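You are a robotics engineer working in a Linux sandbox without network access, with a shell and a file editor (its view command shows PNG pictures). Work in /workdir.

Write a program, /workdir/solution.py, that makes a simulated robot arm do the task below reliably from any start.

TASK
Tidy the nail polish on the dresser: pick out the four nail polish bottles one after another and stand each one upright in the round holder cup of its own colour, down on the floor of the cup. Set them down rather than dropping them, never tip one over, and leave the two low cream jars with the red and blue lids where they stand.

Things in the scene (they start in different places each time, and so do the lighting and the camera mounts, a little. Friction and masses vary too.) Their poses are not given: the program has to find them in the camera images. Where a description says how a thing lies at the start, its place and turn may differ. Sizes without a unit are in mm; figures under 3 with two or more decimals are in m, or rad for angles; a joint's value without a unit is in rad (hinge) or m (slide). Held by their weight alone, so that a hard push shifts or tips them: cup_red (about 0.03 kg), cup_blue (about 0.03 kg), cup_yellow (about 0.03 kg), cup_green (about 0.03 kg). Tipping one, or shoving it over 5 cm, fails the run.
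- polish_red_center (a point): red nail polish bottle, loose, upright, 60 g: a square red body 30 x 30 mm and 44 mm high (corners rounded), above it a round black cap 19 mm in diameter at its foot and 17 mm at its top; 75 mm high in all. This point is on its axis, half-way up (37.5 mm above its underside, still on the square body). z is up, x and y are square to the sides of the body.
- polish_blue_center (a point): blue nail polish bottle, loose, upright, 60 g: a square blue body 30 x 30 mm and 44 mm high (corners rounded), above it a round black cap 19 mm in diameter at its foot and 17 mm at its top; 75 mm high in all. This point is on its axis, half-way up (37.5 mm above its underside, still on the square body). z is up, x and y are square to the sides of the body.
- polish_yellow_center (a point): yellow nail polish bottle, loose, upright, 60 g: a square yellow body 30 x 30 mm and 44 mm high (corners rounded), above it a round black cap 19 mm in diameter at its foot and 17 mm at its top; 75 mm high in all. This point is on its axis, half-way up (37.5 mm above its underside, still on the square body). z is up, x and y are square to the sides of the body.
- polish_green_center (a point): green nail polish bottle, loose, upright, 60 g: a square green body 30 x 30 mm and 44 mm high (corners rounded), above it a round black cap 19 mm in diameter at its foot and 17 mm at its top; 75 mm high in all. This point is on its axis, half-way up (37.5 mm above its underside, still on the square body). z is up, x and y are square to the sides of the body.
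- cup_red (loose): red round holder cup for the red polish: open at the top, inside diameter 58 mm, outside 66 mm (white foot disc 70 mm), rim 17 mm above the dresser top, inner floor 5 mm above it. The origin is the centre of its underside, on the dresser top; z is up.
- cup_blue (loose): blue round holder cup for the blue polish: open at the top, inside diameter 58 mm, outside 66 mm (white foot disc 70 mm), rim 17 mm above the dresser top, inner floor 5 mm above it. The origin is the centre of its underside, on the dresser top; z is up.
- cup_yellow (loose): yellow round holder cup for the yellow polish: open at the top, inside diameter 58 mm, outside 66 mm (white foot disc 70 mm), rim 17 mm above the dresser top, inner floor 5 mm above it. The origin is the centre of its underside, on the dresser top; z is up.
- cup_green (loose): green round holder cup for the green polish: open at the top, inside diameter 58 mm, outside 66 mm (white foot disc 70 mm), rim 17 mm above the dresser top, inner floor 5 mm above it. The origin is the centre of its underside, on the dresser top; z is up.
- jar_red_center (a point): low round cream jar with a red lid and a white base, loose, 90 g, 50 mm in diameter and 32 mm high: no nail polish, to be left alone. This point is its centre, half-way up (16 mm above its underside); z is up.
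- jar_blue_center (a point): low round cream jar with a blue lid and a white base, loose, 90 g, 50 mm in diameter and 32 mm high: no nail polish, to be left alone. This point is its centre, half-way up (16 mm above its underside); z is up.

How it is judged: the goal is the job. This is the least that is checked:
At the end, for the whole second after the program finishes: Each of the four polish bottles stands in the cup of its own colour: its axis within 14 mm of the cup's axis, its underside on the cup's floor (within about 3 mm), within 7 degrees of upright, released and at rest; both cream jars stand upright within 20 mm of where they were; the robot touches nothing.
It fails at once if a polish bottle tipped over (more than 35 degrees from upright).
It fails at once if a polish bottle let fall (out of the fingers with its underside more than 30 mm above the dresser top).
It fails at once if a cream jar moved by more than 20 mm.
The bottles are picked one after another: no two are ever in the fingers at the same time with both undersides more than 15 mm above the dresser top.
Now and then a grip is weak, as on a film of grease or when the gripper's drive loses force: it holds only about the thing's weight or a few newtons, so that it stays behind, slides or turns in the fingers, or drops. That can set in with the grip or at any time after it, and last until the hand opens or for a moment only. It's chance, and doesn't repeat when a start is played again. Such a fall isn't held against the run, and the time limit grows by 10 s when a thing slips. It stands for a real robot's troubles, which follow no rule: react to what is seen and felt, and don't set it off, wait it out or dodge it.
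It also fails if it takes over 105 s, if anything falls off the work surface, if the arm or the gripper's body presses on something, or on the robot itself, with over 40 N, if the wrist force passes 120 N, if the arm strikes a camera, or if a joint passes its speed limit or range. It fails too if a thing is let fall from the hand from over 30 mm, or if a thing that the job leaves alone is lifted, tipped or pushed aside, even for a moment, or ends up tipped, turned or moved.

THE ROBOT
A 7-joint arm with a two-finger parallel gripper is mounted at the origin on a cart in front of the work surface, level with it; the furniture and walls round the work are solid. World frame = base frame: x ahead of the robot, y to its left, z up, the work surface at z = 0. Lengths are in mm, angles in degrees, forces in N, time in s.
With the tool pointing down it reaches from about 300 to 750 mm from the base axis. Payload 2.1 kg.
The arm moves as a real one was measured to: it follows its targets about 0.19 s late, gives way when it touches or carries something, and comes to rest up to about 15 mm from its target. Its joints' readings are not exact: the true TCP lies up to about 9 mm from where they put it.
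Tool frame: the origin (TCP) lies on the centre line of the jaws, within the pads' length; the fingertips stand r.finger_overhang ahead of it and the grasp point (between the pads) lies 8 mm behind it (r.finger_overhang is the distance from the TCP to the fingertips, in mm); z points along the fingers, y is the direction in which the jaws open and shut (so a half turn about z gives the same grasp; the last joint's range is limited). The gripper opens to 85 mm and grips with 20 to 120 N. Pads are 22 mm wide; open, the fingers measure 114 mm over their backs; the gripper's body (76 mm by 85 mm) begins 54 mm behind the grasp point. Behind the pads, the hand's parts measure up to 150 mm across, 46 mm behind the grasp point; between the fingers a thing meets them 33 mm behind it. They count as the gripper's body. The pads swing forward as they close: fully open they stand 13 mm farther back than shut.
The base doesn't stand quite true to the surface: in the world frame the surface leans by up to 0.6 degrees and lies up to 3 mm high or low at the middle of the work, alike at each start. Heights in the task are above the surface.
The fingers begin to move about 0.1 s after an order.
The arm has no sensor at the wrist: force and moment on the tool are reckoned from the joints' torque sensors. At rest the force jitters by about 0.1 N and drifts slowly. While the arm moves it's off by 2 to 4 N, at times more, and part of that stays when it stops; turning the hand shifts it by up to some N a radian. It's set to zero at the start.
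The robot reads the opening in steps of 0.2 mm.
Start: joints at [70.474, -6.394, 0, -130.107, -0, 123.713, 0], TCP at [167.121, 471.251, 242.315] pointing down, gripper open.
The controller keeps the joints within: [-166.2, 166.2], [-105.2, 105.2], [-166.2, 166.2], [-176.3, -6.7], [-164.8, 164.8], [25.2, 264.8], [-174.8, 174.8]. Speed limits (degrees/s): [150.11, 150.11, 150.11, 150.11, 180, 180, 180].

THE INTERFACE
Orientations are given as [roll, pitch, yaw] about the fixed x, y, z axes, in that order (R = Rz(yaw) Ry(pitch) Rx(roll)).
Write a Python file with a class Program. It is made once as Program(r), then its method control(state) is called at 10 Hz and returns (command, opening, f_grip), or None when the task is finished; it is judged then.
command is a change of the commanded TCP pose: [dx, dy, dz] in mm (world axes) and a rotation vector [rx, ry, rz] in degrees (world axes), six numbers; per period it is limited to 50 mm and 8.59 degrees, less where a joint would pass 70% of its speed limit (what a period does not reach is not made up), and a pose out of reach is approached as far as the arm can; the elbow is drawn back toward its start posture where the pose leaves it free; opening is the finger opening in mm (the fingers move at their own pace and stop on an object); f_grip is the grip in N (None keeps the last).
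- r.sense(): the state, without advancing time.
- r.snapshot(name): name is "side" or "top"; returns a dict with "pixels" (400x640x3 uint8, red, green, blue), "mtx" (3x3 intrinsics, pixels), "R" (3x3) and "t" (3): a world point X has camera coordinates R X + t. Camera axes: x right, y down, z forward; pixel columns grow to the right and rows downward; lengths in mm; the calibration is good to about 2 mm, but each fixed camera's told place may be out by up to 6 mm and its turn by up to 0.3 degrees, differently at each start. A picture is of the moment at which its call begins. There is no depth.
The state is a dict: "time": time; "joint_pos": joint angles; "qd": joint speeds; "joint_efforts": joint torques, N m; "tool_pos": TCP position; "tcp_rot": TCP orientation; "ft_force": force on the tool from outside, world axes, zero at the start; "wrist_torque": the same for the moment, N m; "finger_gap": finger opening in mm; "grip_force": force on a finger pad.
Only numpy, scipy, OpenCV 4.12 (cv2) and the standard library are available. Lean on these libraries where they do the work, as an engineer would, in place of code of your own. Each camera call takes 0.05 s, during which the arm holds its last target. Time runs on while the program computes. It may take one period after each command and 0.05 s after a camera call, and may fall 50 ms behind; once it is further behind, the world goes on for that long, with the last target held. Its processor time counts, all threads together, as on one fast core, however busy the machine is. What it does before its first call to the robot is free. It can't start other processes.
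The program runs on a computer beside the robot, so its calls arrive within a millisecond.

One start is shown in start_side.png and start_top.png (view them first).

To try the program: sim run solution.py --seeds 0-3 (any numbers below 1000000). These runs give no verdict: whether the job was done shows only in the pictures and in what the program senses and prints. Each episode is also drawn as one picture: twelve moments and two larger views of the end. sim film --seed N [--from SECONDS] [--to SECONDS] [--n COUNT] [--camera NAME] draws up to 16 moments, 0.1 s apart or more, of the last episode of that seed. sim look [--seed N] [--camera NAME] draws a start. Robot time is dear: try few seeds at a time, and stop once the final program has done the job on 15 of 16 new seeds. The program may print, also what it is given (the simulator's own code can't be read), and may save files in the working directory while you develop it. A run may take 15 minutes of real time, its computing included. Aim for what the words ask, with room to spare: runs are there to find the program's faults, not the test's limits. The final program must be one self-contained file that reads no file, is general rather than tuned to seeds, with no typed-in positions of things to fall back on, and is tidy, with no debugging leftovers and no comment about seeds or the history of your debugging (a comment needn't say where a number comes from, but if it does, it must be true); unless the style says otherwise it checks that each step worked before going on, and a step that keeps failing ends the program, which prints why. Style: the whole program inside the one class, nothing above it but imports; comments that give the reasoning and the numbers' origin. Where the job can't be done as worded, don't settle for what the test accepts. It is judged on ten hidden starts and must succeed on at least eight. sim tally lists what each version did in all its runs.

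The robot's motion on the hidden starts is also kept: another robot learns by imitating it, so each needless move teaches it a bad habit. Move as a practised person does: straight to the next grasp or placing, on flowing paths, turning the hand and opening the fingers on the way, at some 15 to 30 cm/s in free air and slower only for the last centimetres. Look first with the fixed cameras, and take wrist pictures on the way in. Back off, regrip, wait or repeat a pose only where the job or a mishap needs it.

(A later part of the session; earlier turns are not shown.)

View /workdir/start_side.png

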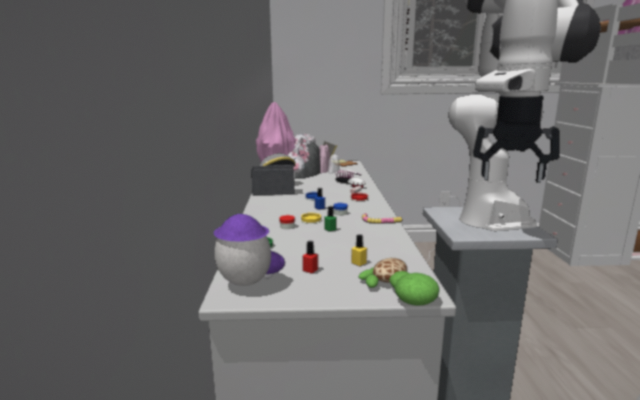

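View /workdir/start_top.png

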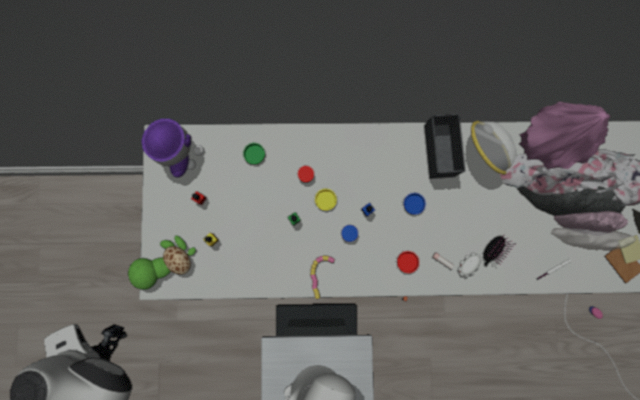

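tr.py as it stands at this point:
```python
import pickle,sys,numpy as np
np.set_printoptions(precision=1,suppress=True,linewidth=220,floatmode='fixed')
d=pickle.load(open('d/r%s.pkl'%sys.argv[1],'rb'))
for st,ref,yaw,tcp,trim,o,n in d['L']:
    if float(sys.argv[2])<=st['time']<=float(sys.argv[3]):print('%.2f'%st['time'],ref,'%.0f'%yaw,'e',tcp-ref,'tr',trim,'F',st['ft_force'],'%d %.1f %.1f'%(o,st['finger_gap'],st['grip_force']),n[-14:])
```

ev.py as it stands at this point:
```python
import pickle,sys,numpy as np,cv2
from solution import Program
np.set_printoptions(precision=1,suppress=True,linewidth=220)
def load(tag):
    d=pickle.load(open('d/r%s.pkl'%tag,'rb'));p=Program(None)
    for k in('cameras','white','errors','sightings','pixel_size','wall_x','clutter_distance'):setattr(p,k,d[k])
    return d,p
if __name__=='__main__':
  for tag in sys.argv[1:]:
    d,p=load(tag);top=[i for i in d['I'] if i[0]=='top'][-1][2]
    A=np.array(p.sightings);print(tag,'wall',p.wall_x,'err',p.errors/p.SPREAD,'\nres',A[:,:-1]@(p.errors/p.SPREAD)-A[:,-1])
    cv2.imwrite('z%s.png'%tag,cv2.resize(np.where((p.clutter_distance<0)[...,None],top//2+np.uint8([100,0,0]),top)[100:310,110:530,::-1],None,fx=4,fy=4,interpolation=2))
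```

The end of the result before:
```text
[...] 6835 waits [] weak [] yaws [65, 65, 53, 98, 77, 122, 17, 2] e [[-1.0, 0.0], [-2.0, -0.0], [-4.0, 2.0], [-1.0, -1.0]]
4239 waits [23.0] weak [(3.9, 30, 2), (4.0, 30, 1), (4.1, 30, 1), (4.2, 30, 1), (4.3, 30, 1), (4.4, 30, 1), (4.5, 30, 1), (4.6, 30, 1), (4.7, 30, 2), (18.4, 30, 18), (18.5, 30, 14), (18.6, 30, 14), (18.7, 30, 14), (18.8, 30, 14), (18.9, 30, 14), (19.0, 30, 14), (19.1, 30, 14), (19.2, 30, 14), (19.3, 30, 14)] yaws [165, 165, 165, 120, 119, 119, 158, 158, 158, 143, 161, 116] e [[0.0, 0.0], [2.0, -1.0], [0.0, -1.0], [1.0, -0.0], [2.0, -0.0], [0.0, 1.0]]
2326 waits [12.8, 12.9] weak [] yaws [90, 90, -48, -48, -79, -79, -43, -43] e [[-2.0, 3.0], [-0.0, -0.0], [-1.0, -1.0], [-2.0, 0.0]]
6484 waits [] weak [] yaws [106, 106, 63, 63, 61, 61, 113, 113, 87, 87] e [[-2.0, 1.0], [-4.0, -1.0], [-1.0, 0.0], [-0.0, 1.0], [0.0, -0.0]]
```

```bash
cd /workdir; python3 tr.py 0752 3.6 7.6; echo; python3 tr.py 6484 9.5 13; echo; python3 tr.py 4239 3.4 6.4; echo; python3 tr.py 2326 3 8; cat > cz.py <<'E'
from ev import *
rows=[]
for tag in sys.argv[1:]:
    d,p=load(tag);row=[]
    for cup in d['T0'][4:8]:
        ims=[i[2] for i in d['I'] if i[0]=='top' and p.in_view(i[2],cup)]
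        c=np.round(cup['pixel']).astype(int);a=cv2.resize(ims[-1][c[1]-16:c[1]+16,c[0]-16:c[0]+16,::-1],None,fx=7,fy=7,interpolation=2);a=cv2.convertScaleAbs(a,alpha=1.3)
        for r,z in((33,17),(8.5,80)):cv2.polylines(a,[np.round(((p.project('top',p.spot(cup)+r*p.circle+z*p.UP)-c+16.5)*7-.5)*16).astype(np.int32)],1,(255,255,255),1,16,4)
        row.append(a)
    rows.append(np.hstack(row))
if len(rows)%2:rows.append(rows[0]*0)
cv2.imwrite('z.png',np.vstack([np.hstack(rows[i:i+2]) for i in range(0,len(rows),2)]))
E
T=$(awk '/ log /{print $2}' out.txt); python3 cz.py $T; python3 ev.py $T | grep wall
```

View /workdir/z.png

```text
3.61 [426.5 -75.7  34.9] 46 e [-2.2 -2.2 16.4] tr [ 3.4 -0.5  4.6] F [ 1.0 -1.2 -1.5] 58 58.0 0.0 grasp/approach
3.71 [426.5 -75.7  34.9] 46 e [-0.3  0.3 10.6] tr [ 3.5 -0.6  4.6] F [ 1.5 -0.5 -0.4] 58 58.0 0.0 transfer/grasp
3.81 [426.5 -75.7  34.9] 46 e [0.3 1.8 6.3] tr [ 3.4 -1.0  4.1] F [ 1.5 -1.0 -0.5] 0 58.0 0.0 transfer/grasp
3.91 [426.5 -75.7  34.9] 46 e [0.0 1.5 4.2] tr [ 3.5 -1.5  3.2] F [ 1.4 -0.6 -0.2] 0 58.0 0.0 transfer/grasp
4.06 [426.5 -75.7  34.9] 46 e [-0.3 -0.2  3.5] tr [ 3.5 -1.5  3.2] F [1.0 0.5 0.3] 0 37.3 0.2 transfer/grasp
4.21 [426.5 -75.7  37.9] 46 e [ 0.4 -1.5  0.8] tr [ 3.3 -1.3  2.3] F [1.6 0.7 0.2] 0 29.0 40.7 nsfer/approach
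4.31 [426.5 -75.7  46.9] 46 e [ 0.5 -1.4 -8.3] tr [ 3.2 -0.9  1.4] F [ 0.8 -0.2  4.1] 0 29.0 41.2 nsfer/approach
4.41 [426.7 -75.7  56.2] 46 e [  0.4  -1.3 -17.5] tr [ 3.0 -0.6  0.7] F [ 1.2 -0.5  0.2] 0 29.0 40.8 nsfer/approach
4.51 [431.4 -75.7  62.2] 46 e [ -4.2  -0.8 -22.7] tr [ 2.9 -0.4  0.7] F [ 1.2 -0.6 -1.4] 0 29.0 40.6 nsfer/approach
4.61 [443.7 -75.6  66.8] 46 e [-14.1  -0.3 -23.5] tr [ 2.2 -0.4  0.7] F [ 0.2 -0.0 -1.7] 0 29.0 40.6 nsfer/approach
4.71 [462.7 -75.6  69.6] 46 e [-29.8   0.5 -19.9] tr [ 0.3 -0.5  1.3] F [ 0.8 -0.1 -0.6] 0 29.0 40.6 nsfer/approach
4.81 [487.7 -75.5  70.8] 46 e [-48.4   0.7 -14.0] tr [-0.8 -0.7  3.1] F [-0.3 -0.3 -1.2] 0 29.0 40.5 nsfer/approach
4.91 [513.8 -75.5  70.6] 46 e [-63.6  -0.0  -6.5] tr [-1.0 -0.7  4.1] F [-0.2 -0.4 -1.7] 0 29.0 40.5 nsfer/approach
5.01 [534.6 -75.4  69.4] 46 e [-67.9  -1.4   3.3] tr [-1.0 -0.4  3.5] F [-0.4 -0.3 -1.4] 0 29.0 40.5 nsfer/approach
5.11 [549.3 -75.4  67.5] 46 e [-60.1  -3.0  12.8] tr [-0.9  0.3  1.5] F [-0.4 -0.6 -0.6] 0 29.0 40.5 nsfer/approach
5.21 [557.8 -75.2  65.3] 46 e [-44.9  -3.0  17.7] tr [-1.0  1.0 -0.4] F [ 0.8 -0.9  0.5] 0 29.0 40.5 nsfer/approach
5.36 [562.0 -75.2  63.2] 46 e [-22.2  -0.4  11.7] tr [-1.2  1.1 -1.8] F [ 1.9 -0.4  0.5] 0 29.0 40.6 nsfer/approach
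5.46 [564.8 -75.6  59.6] 46 e [-16.0   1.7   6.2] tr [-1.1  0.9 -1.4] F [ 1.1 -0.4 -0.9] 0 29.0 40.5 nsfer/approach
5.61 [557.7 -72.7  59.7] 46 e [ 0.0 -0.5 -2.9] tr [-0.3  0.4  0.2] F [-4.2  0.9 12.2] 0 29.0 42.1 nsfer/approach
5.71 [557.7 -66.9  65.3] 46 e [ 4.3 -7.4 -7.4] tr [0.3 0.1 0.9] F [ 2.4 -1.0 -1.2] 0 29.0 40.5 nsfer/approach
5.81 [557.6 -53.7  68.8] 46 e [  5.1 -22.0 -10.7] tr [0.4 0.3 1.1] F [ 1.1  0.4 -1.2] 0 29.0 40.5 nsfer/approach
5.91 [557.6 -34.1  69.8] 46 e [  3.7 -41.1 -12.1] tr [0.1 0.3 1.2] F [ 1.6 -1.3 -1.1] 0 29.0 40.5 nsfer/approach
6.01 [557.5 -16.0  68.6] 46 e [  3.3 -53.2  -9.9] tr [-0.7 -0.2  2.3] F [ 1.3 -1.1 -1.9] 0 29.0 40.5 nsfer/approach
6.11 [557.5  -4.3  65.4] 46 e [  4.5 -51.7  -4.5] tr [-1.7 -0.5  4.1] F [ 1.0 -1.3 -1.3] 0 29.0 40.5 nsfer/approach
6.26 [557.5   0.5  61.4] 46 e [  6.0 -30.7   1.6] tr [-3.2 -0.4  5.7] F [ 1.5 -0.5 -1.4] 0 29.0 40.5 nsfer/approach
6.36 [557.4   1.4  56.8] 46 e [  5.0 -17.0   5.6] tr [-4.4 -0.1  7.0] F [ 1.9 -0.9 -0.3] 0 29.0 40.5 nsfer/approach
6.51 [557.4   1.4  52.3] 46 e [ 2.1 -2.1  8.0] tr [-4.9  0.1  7.3] F [ 0.9 -0.3 -0.5] 0 29.0 40.5 nsfer/approach
6.61 [557.4   1.4  47.8] 46 e [ 0.5  1.5 11.3] tr [-5.1 -0.2  7.1] F [ 1.4 -0.3 -0.8] 0 29.0 40.5 nsfer/approach
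6.71 [557.4   1.4  43.3] 46 e [-1.2  1.9 14.6] tr [-4.8 -0.7  7.1] F [ 2.1  0.4 -0.8] 0 29.0 40.5 nsfer/approach
6.81 [557.4   1.4  39.0] 46 e [-3.1  1.6 17.2] tr [-4.1 -1.1  6.8] F [ 0.6  0.0 -0.8] 0 29.0 40.5 nsfer/approach
6.91 [557.4   1.4  38.1] 46 e [-3.8  1.1 15.3] tr [-3.1 -1.3  6.1] F [1.0 0.4 0.4] 0 29.0 40.5 nsfer/approach
7.01 [557.4   1.4  36.3] 46 e [-3.5  0.4 13.1] tr [-2.3 -1.4  6.1] F [ 0.9 -0.5 -1.1] 0 29.0 40.5 _down/set_down
7.11 [557.4   1.4  34.5] 46 e [-3.4 -0.1 10.8] tr [-1.5 -1.4  6.1] F [ 0.7  0.2 -0.3] 0 29.0 40.5 _down/set_down
7.21 [557.4   1.4  32.7] 46 e [-3.1 -0.4  9.6] tr [-0.7 -1.3  6.1] F [ 1.5  0.5 -0.7] 0 29.0 40.5 _down/set_down
7.31 [557.4   1.4  30.9] 46 e [-2.6 -0.3  9.6] tr [-0.1 -1.2  6.1] F [ 1.9 -0.7 -1.0] 0 29.0 40.5 _down/set_down
7.41 [557.4   1.4  29.1] 46 e [-1.9  0.0 10.8] tr [ 0.4 -1.2  6.1] F [ 1.7 -0.9  0.4] 0 29.0 40.7 _down/set_down
7.51 [557.4   1.4  39.8] 46 e [-1.1  0.2  0.0] tr [ 0.4 -1.2  6.1] F [ 1.4 -0.5  1.5] 58 29.0 40.8 ansfer/release

9.53 [ 482.5 -157.0   34.7] 63 e [ 2.2 -1.2  4.0] tr [ 4.1 -1.0  2.9] F [ 0.8 -1.1  1.3] 0 37.3 0.0 transfer/grasp
9.68 [ 482.5 -157.0   37.7] 63 e [ 3.0 -0.6  1.2] tr [ 3.5 -0.7  2.0] F [ 1.1 -0.3  3.0] 0 29.0 41.0 nsfer/approach
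9.78 [ 482.5 -157.0   46.6] 63 e [ 3.3 -0.5 -7.8] tr [ 2.8 -0.5  1.1] F [ 0.8 -0.0  5.0] 0 29.0 41.1 nsfer/approach
9.88 [ 482.5 -156.8   54.3] 63 e [  3.2  -0.8 -15.3] tr [ 2.0 -0.4  0.3] F [ 1.7 -0.4  2.2] 0 29.0 40.9 nsfer/approach
9.98 [ 482.0 -151.2   59.0] 63 e [  2.3  -6.1 -19.7] tr [ 1.6 -0.3  0.3] F [ 1.9 -0.7 -0.8] 0 29.0 40.6 nsfer/approach
10.08 [ 481.5 -138.4   62.8] 63 e [  1.5 -18.6 -21.3] tr [ 1.5 -0.4  0.3] F [ 1.5 -1.0 -1.5] 0 29.0 40.6 nsfer/approach
10.18 [ 481.5 -119.2   65.6] 63 e [  1.1 -36.5 -19.8] tr [ 1.4 -1.1  1.5] F [ 0.7 -1.4 -1.0] 0 29.0 40.6 nsfer/approach
10.28 [483.6 -94.2  67.6] 63 e [ -0.0 -56.9 -16.3] tr [ 1.1 -1.8  3.0] F [ 1.0 -2.4 -1.3] 0 29.0 40.6 nsfer/approach
10.38 [488.6 -67.7  68.6] 63 e [ -3.3 -73.6 -11.7] tr [ 0.1 -2.1  4.2] F [ 0.7 -2.3 -0.7] 0 29.0 40.6 nsfer/approach
10.48 [496.6 -42.0  68.9] 63 e [ -9.3 -83.0  -6.6] tr [-1.4 -2.0  4.9] F [ 1.0 -1.5 -1.3] 0 29.0 40.6 nsfer/approach
10.58 [507.8 -17.4  68.9] 63 e [-17.7 -83.9  -2.5] tr [-3.2 -1.8  5.1] F [ 0.8 -2.6 -0.3] 0 29.0 40.6 nsfer/approach
10.68 [522.2   5.4  68.9] 63 e [-27.9 -78.2  -0.3] tr [-4.9 -1.4  5.0] F [ 0.5 -1.2 -0.4] 0 29.0 40.6 nsfer/approach
10.78 [539.3  26.3  68.8] 63 e [-40.9 -69.5   0.6] tr [-5.5 -1.1  4.9] F [ 0.6 -0.5 -0.4] 0 29.0 40.6 nsfer/approach
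10.88 [558.8  44.9  68.1] 63 e [-54.3 -60.8   3.3] tr [-4.8 -1.5  4.4] F [-0.2 -1.1 -0.5] 0 29.0 40.6 nsfer/approach
10.98 [577.9  59.8  66.8] 63 e [-61.9 -52.0   7.3] tr [-3.7 -2.3  3.2] F [-1.0  0.1 -0.1] 0 29.0 40.6 nsfer/approach
11.08 [593.2  69.9  65.0] 63 e [-59.8 -41.9  11.2] tr [-2.8 -3.2  1.4] F [ 0.1 -0.3 -0.5] 0 29.0 40.6 nsfer/approach
11.18 [603.7  76.2  62.9] 63 e [-49.8 -31.5  12.8] tr [-2.5 -3.7 -0.3] F [ 0.7 -0.3 -1.0] 0 29.0 40.6 nsfer/approach
11.28 [609.2  79.2  61.1] 63 e [-35.9 -21.5  10.8] tr [-2.5 -3.8 -1.4] F [ 1.1  0.3 -0.4] 0 29.0 40.6 nsfer/approach
11.43 [612.6  81.0  58.9] 63 e [-19.1 -11.1   2.9] tr [-2.5 -3.7 -0.6] F [ 1.2 -0.2  0.3] 0 29.0 40.6 nsfer/approach
11.53 [600.3  74.2  58.7] 63 e [-0.0 -0.6 -2.9] tr [-2.0 -3.2  1.2] F [-3.7  0.6 15.0] 0 29.0 42.7 nsfer/approach
11.63 [600.3  80.2  64.2] 63 e [ 5.7 -4.5 -6.4] tr [-1.7 -2.6  2.3] F [1.0 0.2 0.4] 0 29.0 40.5 nsfer/approach
11.73 [600.4  93.6  67.5] 63 e [  7.2 -17.5  -8.2] tr [-1.2 -1.7  2.0] F [-0.1 -1.1  0.0] 0 29.0 40.5 nsfer/approach
11.83 [600.4 113.3  68.5] 63 e [  6.2 -37.0  -8.3] tr [-1.8 -2.2  1.3] F [-0.5 -1.3 -0.8] 0 29.0 40.5 nsfer/approach
11.93 [600.5 131.5  67.3] 63 e [  5.4 -51.7  -5.7] tr [-3.2 -2.4  1.7] F [ 1.1 -2.3 -1.1] 0 29.0 40.5 nsfer/approach
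12.03 [600.6 143.3  64.1] 63 e [  3.8 -53.0  -2.2] tr [-4.2 -2.5  3.0] F [ 1.3 -2.7 -1.2] 0 29.0 40.5 nsfer/approach
12.18 [600.6 148.2  60.2] 63 e [ -0.2 -31.5   2.5] tr [-4.2 -2.4  4.3] F [ 0.9 -0.3 -0.6] 0 29.0 40.5 nsfer/approach
12.28 [600.7 149.6  56.4] 63 e [ -2.0 -17.1   8.5] tr [-3.8 -2.3  4.9] F [-0.0 -1.6 -0.7] 0 29.0 40.5 nsfer/approach
12.43 [600.7 149.6  51.9] 63 e [-3.1 -2.5 14.5] tr [-3.0 -2.8  4.3] F [ 1.4 -0.5 -0.6] 0 29.0 40.5 nsfer/approach
12.53 [600.7 149.6  47.4] 63 e [-3.6  0.4 17.3] tr [-2.2 -3.4  3.5] F [ 0.4 -0.6  0.7] 0 29.0 40.5 nsfer/approach
12.63 [600.7 149.6  42.9] 63 e [-5.0 -0.1 17.0] tr [-1.0 -3.4  3.2] F [ 0.3 -1.1  1.5] 0 29.0 40.5 nsfer/approach
12.73 [600.7 149.6  38.5] 63 e [-6.5 -1.0 14.8] tr [ 0.6 -3.2  3.2] F [ 0.5  0.1 -0.1] 0 29.0 40.5 nsfer/approach
12.83 [600.7 149.6  37.1] 63 e [-6.8 -1.7 10.1] tr [ 2.3 -2.8  3.2] F [ 0.4 -0.4  0.6] 0 29.0 40.5 nsfer/approach
12.93 [600.7 149.6  35.3] 63 e [-5.5 -1.6  7.3] tr [ 3.6 -2.4  3.2] F [ 1.4 -0.4 -0.2] 0 29.0 40.5 _down/set_down

3.54 [549.6 360.0  35.0] 166 e [ 1.8 -0.2  5.0] tr [4.8 3.5 4.1] F [-2.0 -1.1 -0.7] 0 37.3 0.0 transfer/grasp
3.69 [549.6 360.0  38.1] 166 e [2.0 0.8 1.9] tr [4.3 3.3 2.9] F [-3.0 -2.8  5.4] 0 29.0 41.5 nsfer/approach
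3.79 [549.6 360.0  47.0] 166 e [ 2.0  1.0 -7.0] tr [3.8 3.0 1.7] F [-2.5 -1.4  0.1] 0 29.0 40.7 nsfer/approach
3.89 [549.6 360.0  44.2] 166 e [ 1.9  1.1 -4.4] tr [3.4 2.8 1.7] F [-2.2 -0.7 -1.4] 0 30.0 2.5 _down/set_down
3.99 [549.6 360.0  42.4] 166 e [ 1.5  1.2 -2.3] tr [3.0 2.5 1.7] F [-2.0 -0.7 -2.0] 0 30.0 1.4 _down/set_down
4.09 [549.6 360.0  40.6] 166 e [1.5 1.8 0.1] tr [2.6 2.1 1.7] F [-2.3 -0.6 -0.9] 0 30.0 1.5 _down/set_down
4.19 [549.6 360.0  38.8] 166 e [1.3 2.1 1.9] tr [2.3 1.6 1.7] F [-1.9 -0.7 -1.1] 0 30.0 1.5 _down/set_down
4.29 [549.6 360.0  37.0] 166 e [1.3 2.1 3.6] tr [2.0 1.1 1.7] F [-2.0 -0.6 -1.0] 0 30.0 1.3 _down/set_down
4.39 [549.6 360.0  35.2] 166 e [1.2 2.0 5.3] tr [1.7 0.6 1.7] F [-2.5 -0.7 -0.9] 0 30.0 0.8 _down/set_down
4.49 [549.6 360.0  33.4] 166 e [1.0 1.5 6.7] tr [1.5 0.2 1.7] F [-2.5 -0.6  0.0] 0 30.0 1.4 _down/set_down
4.59 [549.6 360.0  31.6] 166 e [0.7 1.0 7.4] tr [ 1.3 -0.0  1.7] F [-1.9 -1.0  0.0] 0 30.0 1.5 _down/set_down
4.69 [549.6 360.0  29.8] 166 e [0.4 0.6 7.5] tr [ 1.2 -0.2  1.7] F [-2.0 -0.1 -0.5] 0 30.0 1.6 _down/set_down
4.79 [549.6 360.0  35.4] 166 e [0.2 0.2 0.0] tr [ 1.2 -0.2  1.7] F [-1.9  0.1 -0.0] 58 30.0 1.7 ansfer/release
4.89 [549.6 360.0  35.4] 166 e [ 0.0  0.1 -1.9] tr [ 1.2 -0.2  1.7] F [-2.2  0.6 -0.1] 58 30.0 1.8 ansfer/release
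4.99 [547.7 360.7  35.2] 166 e [ 1.5 -0.9 -2.5] tr [ 1.3 -0.1  1.3] F [-2.4 -0.1 -1.1] 58 43.3 0.0 grasp/approach
5.14 [547.7 360.7  35.1] 166 e [ 1.6 -1.1 -2.5] tr [ 1.4 -0.1  1.7] F [-1.6 -0.3 -1.0] 58 58.0 0.0 grasp/approach
5.29 [547.7 360.7  35.1] 166 e [ 1.2 -0.8 -2.7] tr [1.4 0.0 2.4] F [-1.5  0.1 -1.4] 0 58.0 0.0 transfer/grasp
5.39 [547.7 360.7  35.1] 166 e [ 0.8 -0.4 -2.8] tr [1.2 0.1 3.0] F [-1.4 -0.4 -1.0] 0 58.0 0.0 transfer/grasp
5.54 [547.7 360.7  35.1] 166 e [ 0.5  0.1 -2.8] tr [1.2 0.1 3.0] F [-0.9 -0.6 -1.4] 0 37.3 0.0 transfer/grasp
5.69 [547.7 360.7  38.1] 166 e [ 1.0  0.6 -4.5] tr [ 0.9 -0.1  3.4] F [-0.7 -0.8 -1.7] 0 29.2 40.2 nsfer/approach
5.79 [547.7 360.7  47.1] 166 e [  0.7   0.5 -13.7] tr [ 0.8 -0.2  3.8] F [-0.3 -0.8 -1.8] 0 29.2 40.2 nsfer/approach
5.89 [547.7 360.5  62.1] 166 e [  0.3   0.2 -28.7] tr [ 0.7 -0.2  4.0] F [-0.6 -0.4 -2.8] 0 29.2 40.2 nsfer/approach
5.99 [547.0 357.0  82.1] 165 e [  1.0   3.2 -45.2] tr [ 0.6 -0.1  4.0] F [-1.5 -0.2 -3.5] 0 29.2 40.2 nsfer/approach
6.09 [545.6 348.5  99.8] 164 e [  4.2  12.6 -53.0] tr [ 0.1 -0.2  4.0] F [-1.4 -0.2 -3.5] 0 29.2 40.2 nsfer/approach
6.19 [543.4 335.0 114.0] 163 e [  7.2  26.5 -50.6] tr [-0.6 -0.4  3.9] F [-0.8 -0.2 -3.0] 0 29.2 40.2 nsfer/approach
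6.29 [540.6 315.6 125.1] 162 e [  9.1  43.6 -41.0] tr [-1.3 -1.1  3.7] F [ 0.1 -0.7 -1.7] 0 29.2 40.2 nsfer/approach
6.39 [537.4 290.4 132.4] 160 e [  9.7  62.2 -28.2] tr [-1.7 -2.2  2.9] F [-1.7  0.7 -1.6] 0 29.2 40.2 nsfer/approach

3.05 [415.9 130.1  34.4] 90 e [-1.4 -4.5 19.1] tr [0.6 0.7 5.3] F [ 1.3 -0.8 -0.0] 58 58.0 0.0 grasp/approach
3.15 [415.9 130.1  34.0] 90 e [-2.4 -1.9 12.7] tr [1.2 1.2 5.3] F [1.1 0.6 0.7] 58 58.0 0.0 grasp/approach
3.25 [415.9 130.1  34.0] 90 e [-3.2  0.4  7.9] tr [1.9 1.1 5.3] F [ 1.8  0.0 -0.5] 58 58.0 0.0 transfer/grasp
3.35 [415.9 130.1  34.0] 90 e [-3.6  1.2  5.3] tr [2.8 0.9 4.4] F [2.4 0.5 1.3] 58 58.0 0.0 transfer/grasp
3.45 [415.9 130.1  34.0] 90 e [-3.5  0.8  4.7] tr [3.7 0.7 3.3] F [ 3.0 -0.1  1.3] 58 58.0 0.0 transfer/grasp
3.55 [415.9 130.1  34.0] 90 e [-2.6 -0.3  4.7] tr [4.3 0.7 2.2] F [2.4 0.4 0.7] 0 58.0 0.0 transfer/grasp
3.65 [415.9 130.1  34.0] 90 e [-1.5 -1.5  4.6] tr [4.7 1.1 1.2] F [2.8 1.0 0.3] 0 58.0 0.0 transfer/grasp
3.80 [415.9 130.1  34.0] 90 e [-1.0 -2.1  3.4] tr [4.7 1.1 1.2] F [1.6 1.0 0.5] 0 37.3 0.0 transfer/grasp
3.95 [415.9 130.1  37.0] 90 e [ 0.3 -0.7  0.3] tr [4.7 1.2 0.4] F [ 1.3  0.7 -0.4] 0 29.0 40.8 nsfer/approach
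4.05 [415.9 130.1  46.0] 90 e [ 0.4 -0.3 -8.8] tr [ 4.5  1.2 -0.4] F [ 1.3 -0.1  3.3] 0 29.0 41.3 nsfer/approach
4.15 [416.2 129.5  57.6] 90 e [  0.2   0.3 -20.4] tr [ 4.4  1.3 -0.9] F [ 1.5 -0.2  1.9] 0 29.0 41.2 nsfer/approach
4.25 [418.8 124.2  66.6] 90 e [ -2.1   5.9 -28.8] tr [ 4.3  1.3 -0.9] F [ 1.7 -0.2 -1.2] 0 29.0 40.8 nsfer/approach
4.35 [424.7 112.1  74.4] 90 e [ -6.5  18.6 -33.0] tr [ 3.7  1.2 -0.9] F [ 1.4 -0.5 -1.6] 0 29.0 40.8 nsfer/approach
4.45 [433.8  93.4  80.1] 90 e [-14.2  37.3 -31.2] tr [ 2.7  1.3 -0.3] F [ 0.7  1.1 -2.0] 0 29.0 40.8 nsfer/approach
4.55 [445.4  69.8  83.4] 90 e [-22.2  57.4 -24.5] tr [1.2 1.5 0.7] F [ 0.9  1.7 -1.4] 0 29.0 40.8 nsfer/approach
4.65 [457.2  45.6  84.8] 90 e [-28.2  72.3 -15.9] tr [-0.4  1.1  1.6] F [ 1.4  1.7 -0.6] 0 29.0 40.8 nsfer/approach
4.75 [469.0  21.3  85.0] 90 e [-32.4  79.9  -8.6] tr [-1.7  0.6  2.1] F [0.5 1.3 0.4] 0 29.0 40.8 nsfer/approach
4.85 [480.9  -2.9  85.0] 90 e [-35.0  80.2  -4.0] tr [-2.5  0.2  2.6] F [ 1.2  0.9 -0.7] 0 29.0 40.8 nsfer/approach
4.95 [492.7 -27.2  85.0] 90 e [-37.5  76.8  -0.2] tr [-2.5  0.2  2.6] F [ 0.5  0.2 -0.8] 0 29.0 40.8 nsfer/approach
5.05 [504.6 -51.4  85.0] 90 e [-39.4  73.2   2.8] tr [-1.8  0.6  1.9] F [ 1.0  0.7 -0.5] 0 29.0 40.8 nsfer/approach
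5.15 [516.4 -75.7  85.0] 90 e [-40.2  71.5   4.5] tr [-0.8  1.1  0.8] F [ 1.2  0.9 -0.7] 0 29.0 40.8 nsfer/approach
5.25 [ 528.3 -100.0   85.0] 90 e [-39.5  72.1   4.8] tr [ 0.1  1.5 -0.3] F [ 0.5  0.4 -0.1] 0 29.0 40.8 nsfer/approach
5.35 [ 540.1 -124.2   85.0] 90 e [-38.0  73.4   3.5] tr [ 0.5  1.7 -1.1] F [ 0.7  0.2 -1.6] 0 29.0 40.8 nsfer/approach
5.45 [ 552.0 -148.5   84.8] 90 e [-36.6  73.9   1.7] tr [ 0.6  1.8 -1.4] F [ 1.9 -0.0 -1.0] 0 29.0 40.8 nsfer/approach
5.55 [ 563.8 -172.7   83.4] 90 e [-35.9  73.6   1.0] tr [ 0.7  1.8 -1.3] F [ 0.7  1.3 -0.8] 0 29.0 40.8 nsfer/approach
5.65 [ 574.7 -195.1   80.4] 90 e [-35.0  71.2   2.5] tr [ 0.7  1.8 -0.7] F [ 0.8 -0.4 -1.3] 0 29.0 40.8 nsfer/approach
5.75 [ 583.0 -212.0   75.9] 90 e [-31.7  63.7   6.3] tr [ 0.9  1.9 -0.1] F [ 0.4  1.4 -1.2] 0 29.0 40.8 nsfer/approach
5.85 [ 588.2 -222.8   70.3] 90 e [-25.8  51.0  11.0] tr [1.1 1.9 0.5] F [ 1.9 -0.1 -0.4] 0 29.0 40.8 nsfer/approach
5.95 [ 590.9 -229.2   65.2] 90 e [-18.7  36.2  13.5] tr [1.4 2.0 1.0] F [ 1.2 -0.8 -0.7] 0 29.0 40.8 nsfer/approach
6.10 [ 591.9 -231.2   61.3] 90 e [-8.4 14.3 11.1] tr [1.9 2.1 1.2] F [ 1.6 -0.8 -0.7] 0 29.0 40.8 nsfer/approach
6.20 [ 591.7 -231.1   56.8] 90 e [-3.3  6.8 10.0] tr [2.2 2.1 1.4] F [ 2.1  0.0 -0.5] 0 29.0 40.8 nsfer/approach
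6.35 [ 591.7 -231.1   52.3] 90 e [1.5 2.0 8.1] tr [1.9 1.9 1.5] F [ 1.1 -1.8  0.3] 0 29.0 40.8 nsfer/approach
6.45 [ 591.7 -231.1   47.8] 90 e [2.2 1.8 9.0] tr [1.4 1.4 1.7] F [ 1.5  0.3 -0.2] 0 29.0 40.8 nsfer/approach
6.55 [ 591.7 -231.1   43.3] 90 e [1.0 2.7 9.8] tr [1.2 0.7 2.1] F [ 1.3 -0.1  0.5] 0 29.0 40.8 nsfer/approach
6.65 [ 591.7 -231.1   41.7] 90 e [-0.6  3.1  7.7] tr [ 1.3 -0.0  2.1] F [ 1.9 -1.2 -0.0] 0 29.0 40.8 nsfer/approach
6.75 [ 591.7 -231.1   39.9] 90 e [-2.3  3.1  6.1] tr [ 1.9 -0.8  2.1] F [ 3.0 -0.4  0.2] 0 29.0 40.8 _down/set_down
6.85 [ 591.7 -231.1   45.6] 90 e [-2.0  2.7  0.0] tr [ 1.9 -0.8  2.1] F [1.9 0.7 3.3] 58 29.0 41.1 ansfer/release
6.95 [ 591.7 -231.1   45.6] 90 e [-1.4  2.3 -0.0] tr [ 1.9 -0.8  2.1] F [1.4 0.1 3.8] 58 29.0 41.3 ansfer/release
7.05 [ 591.7 -231.1   47.1] 90 e [-1.4  2.2 -1.9] tr [ 2.2 -1.3  1.1] F [ 2.0 -0.4  0.7] 58 42.2 0.0 grasp/approach
7.15 [ 591.7 -231.1   51.7] 90 e [-1.4  2.4 -6.8] tr [ 2.5 -1.9  1.1] F [ 2.3 -0.6  0.6] 58 56.9 0.0 grasp/approach
7.25 [ 591.7 -231.1   59.4] 90 e [ -1.1   2.0 -14.6] tr [ 2.8 -2.4  1.2] F [2.5 0.1 0.5] 58 58.0 0.0 grasp/approach
7.35 [ 591.7 -231.1   69.8] 90 e [ -1.1   0.9 -24.6] tr [ 3.0 -2.6  1.2] F [ 2.3  0.9 -0.4] 58 58.0 0.0 grasp/approach
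7.45 [ 591.5 -231.1   78.6] 90 e [  0.1  -0.8 -29.8] tr [ 3.1 -2.4  1.2] F [ 1.1 -0.0 -1.8] 58 58.0 0.0 grasp/approach
7.55 [ 589.5 -230.0   85.3] 88 e [  4.9  -3.7 -28.8] tr [ 2.4 -1.8  1.2] F [ 1.4  0.3 -0.2] 58 58.0 0.0 grasp/approach
7.65 [ 584.2 -227.3   91.6] 83 e [ 13.2  -7.4 -25.4] tr [ 1.0 -0.9  1.2] F [ 1.2  0.0 -1.0] 58 58.0 0.0 grasp/approach
7.75 [ 575.1 -222.9   97.6] 77 e [ 22.3 -11.3 -22.3] tr [-0.2 -0.2  1.0] F [ 2.4  1.0 -0.9] 58 58.0 0.0 grasp/approach
7.85 [ 562.4 -217.3  102.7] 70 e [ 31.8 -15.5 -19.7] tr [-0.8  0.2  0.6] F [ 2.2  0.2 -0.4] 58 58.0 0.0 grasp/approach
7.95 [ 546.5 -211.5  107.0] 61 e [ 42.1 -19.1 -17.2] tr [-1.0  0.5  0.2] F [ 2.2  0.8 -0.2] 58 58.0 0.0 grasp/approach
0752 wall 780.5977849738103 err [ 0.6 -1.4  0.8 -0.9  0.7  1.  -0.   0.3  0.2 -0.4  1.  -0.2  1.4  0.1  0.7 -0.7  0.2 -1.1 -0.4 -1.2  0.  -1.1  0.7 -2.2] 
9631 wall 779.5014593194334 err [ 0.3 -1.6  1.1 -0.7  0.3  0.7 -0.1  1.7 -1.   0.9 -0.4 -0.9  0.2 -0.4  0.4  0.3 -0.8  0.1  0.4 -0.5 -0.1 -0.7 -0.  -1.1] 
6835 wall 785.1989223277527 err [ 0.7 -1.4  1.2  0.3  0.5  0.9 -0.   0.6 -0.1  0.2  1.2  0.2  0.6 -0.1  0.1 -0.   0.8 -1.1 -1.3  1.  -0.1 -1.   0.3 -0.1] 
4239 wall 781.9937481129239 err [ 0.7 -1.2  0.8 -0.3  0.8  0.4  0.   0.3  0.4 -0.3 -0.4  1.1  0.1  0.1  0.7 -0.7 -1.2  1.   0.2 -0.   0.6  0.2 -0.3 -0.4] 
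2326 wall 776.2311039009883 err [ 0.4 -1.   0.8 -0.7  0.5  1.6  0.   2.2 -0.1  1.4 -0.  -0.5  1.5 -0.7  0.4  0.4 -0.2 -0.7 -1.1 -1.2 -0.2 -1.3  0.6  0.1] 
6484 wall 780.5301843810743 err [ 0.5 -2.1  1.2 -0.9  0.4  0.5 -0.   1.   0.3  1.1  0.1  0.   1.4 -0.7  1.   0.2 -0.5 -0.3 -0.6 -0.6 -0.  -1.1 -0.5 -1.7]
```

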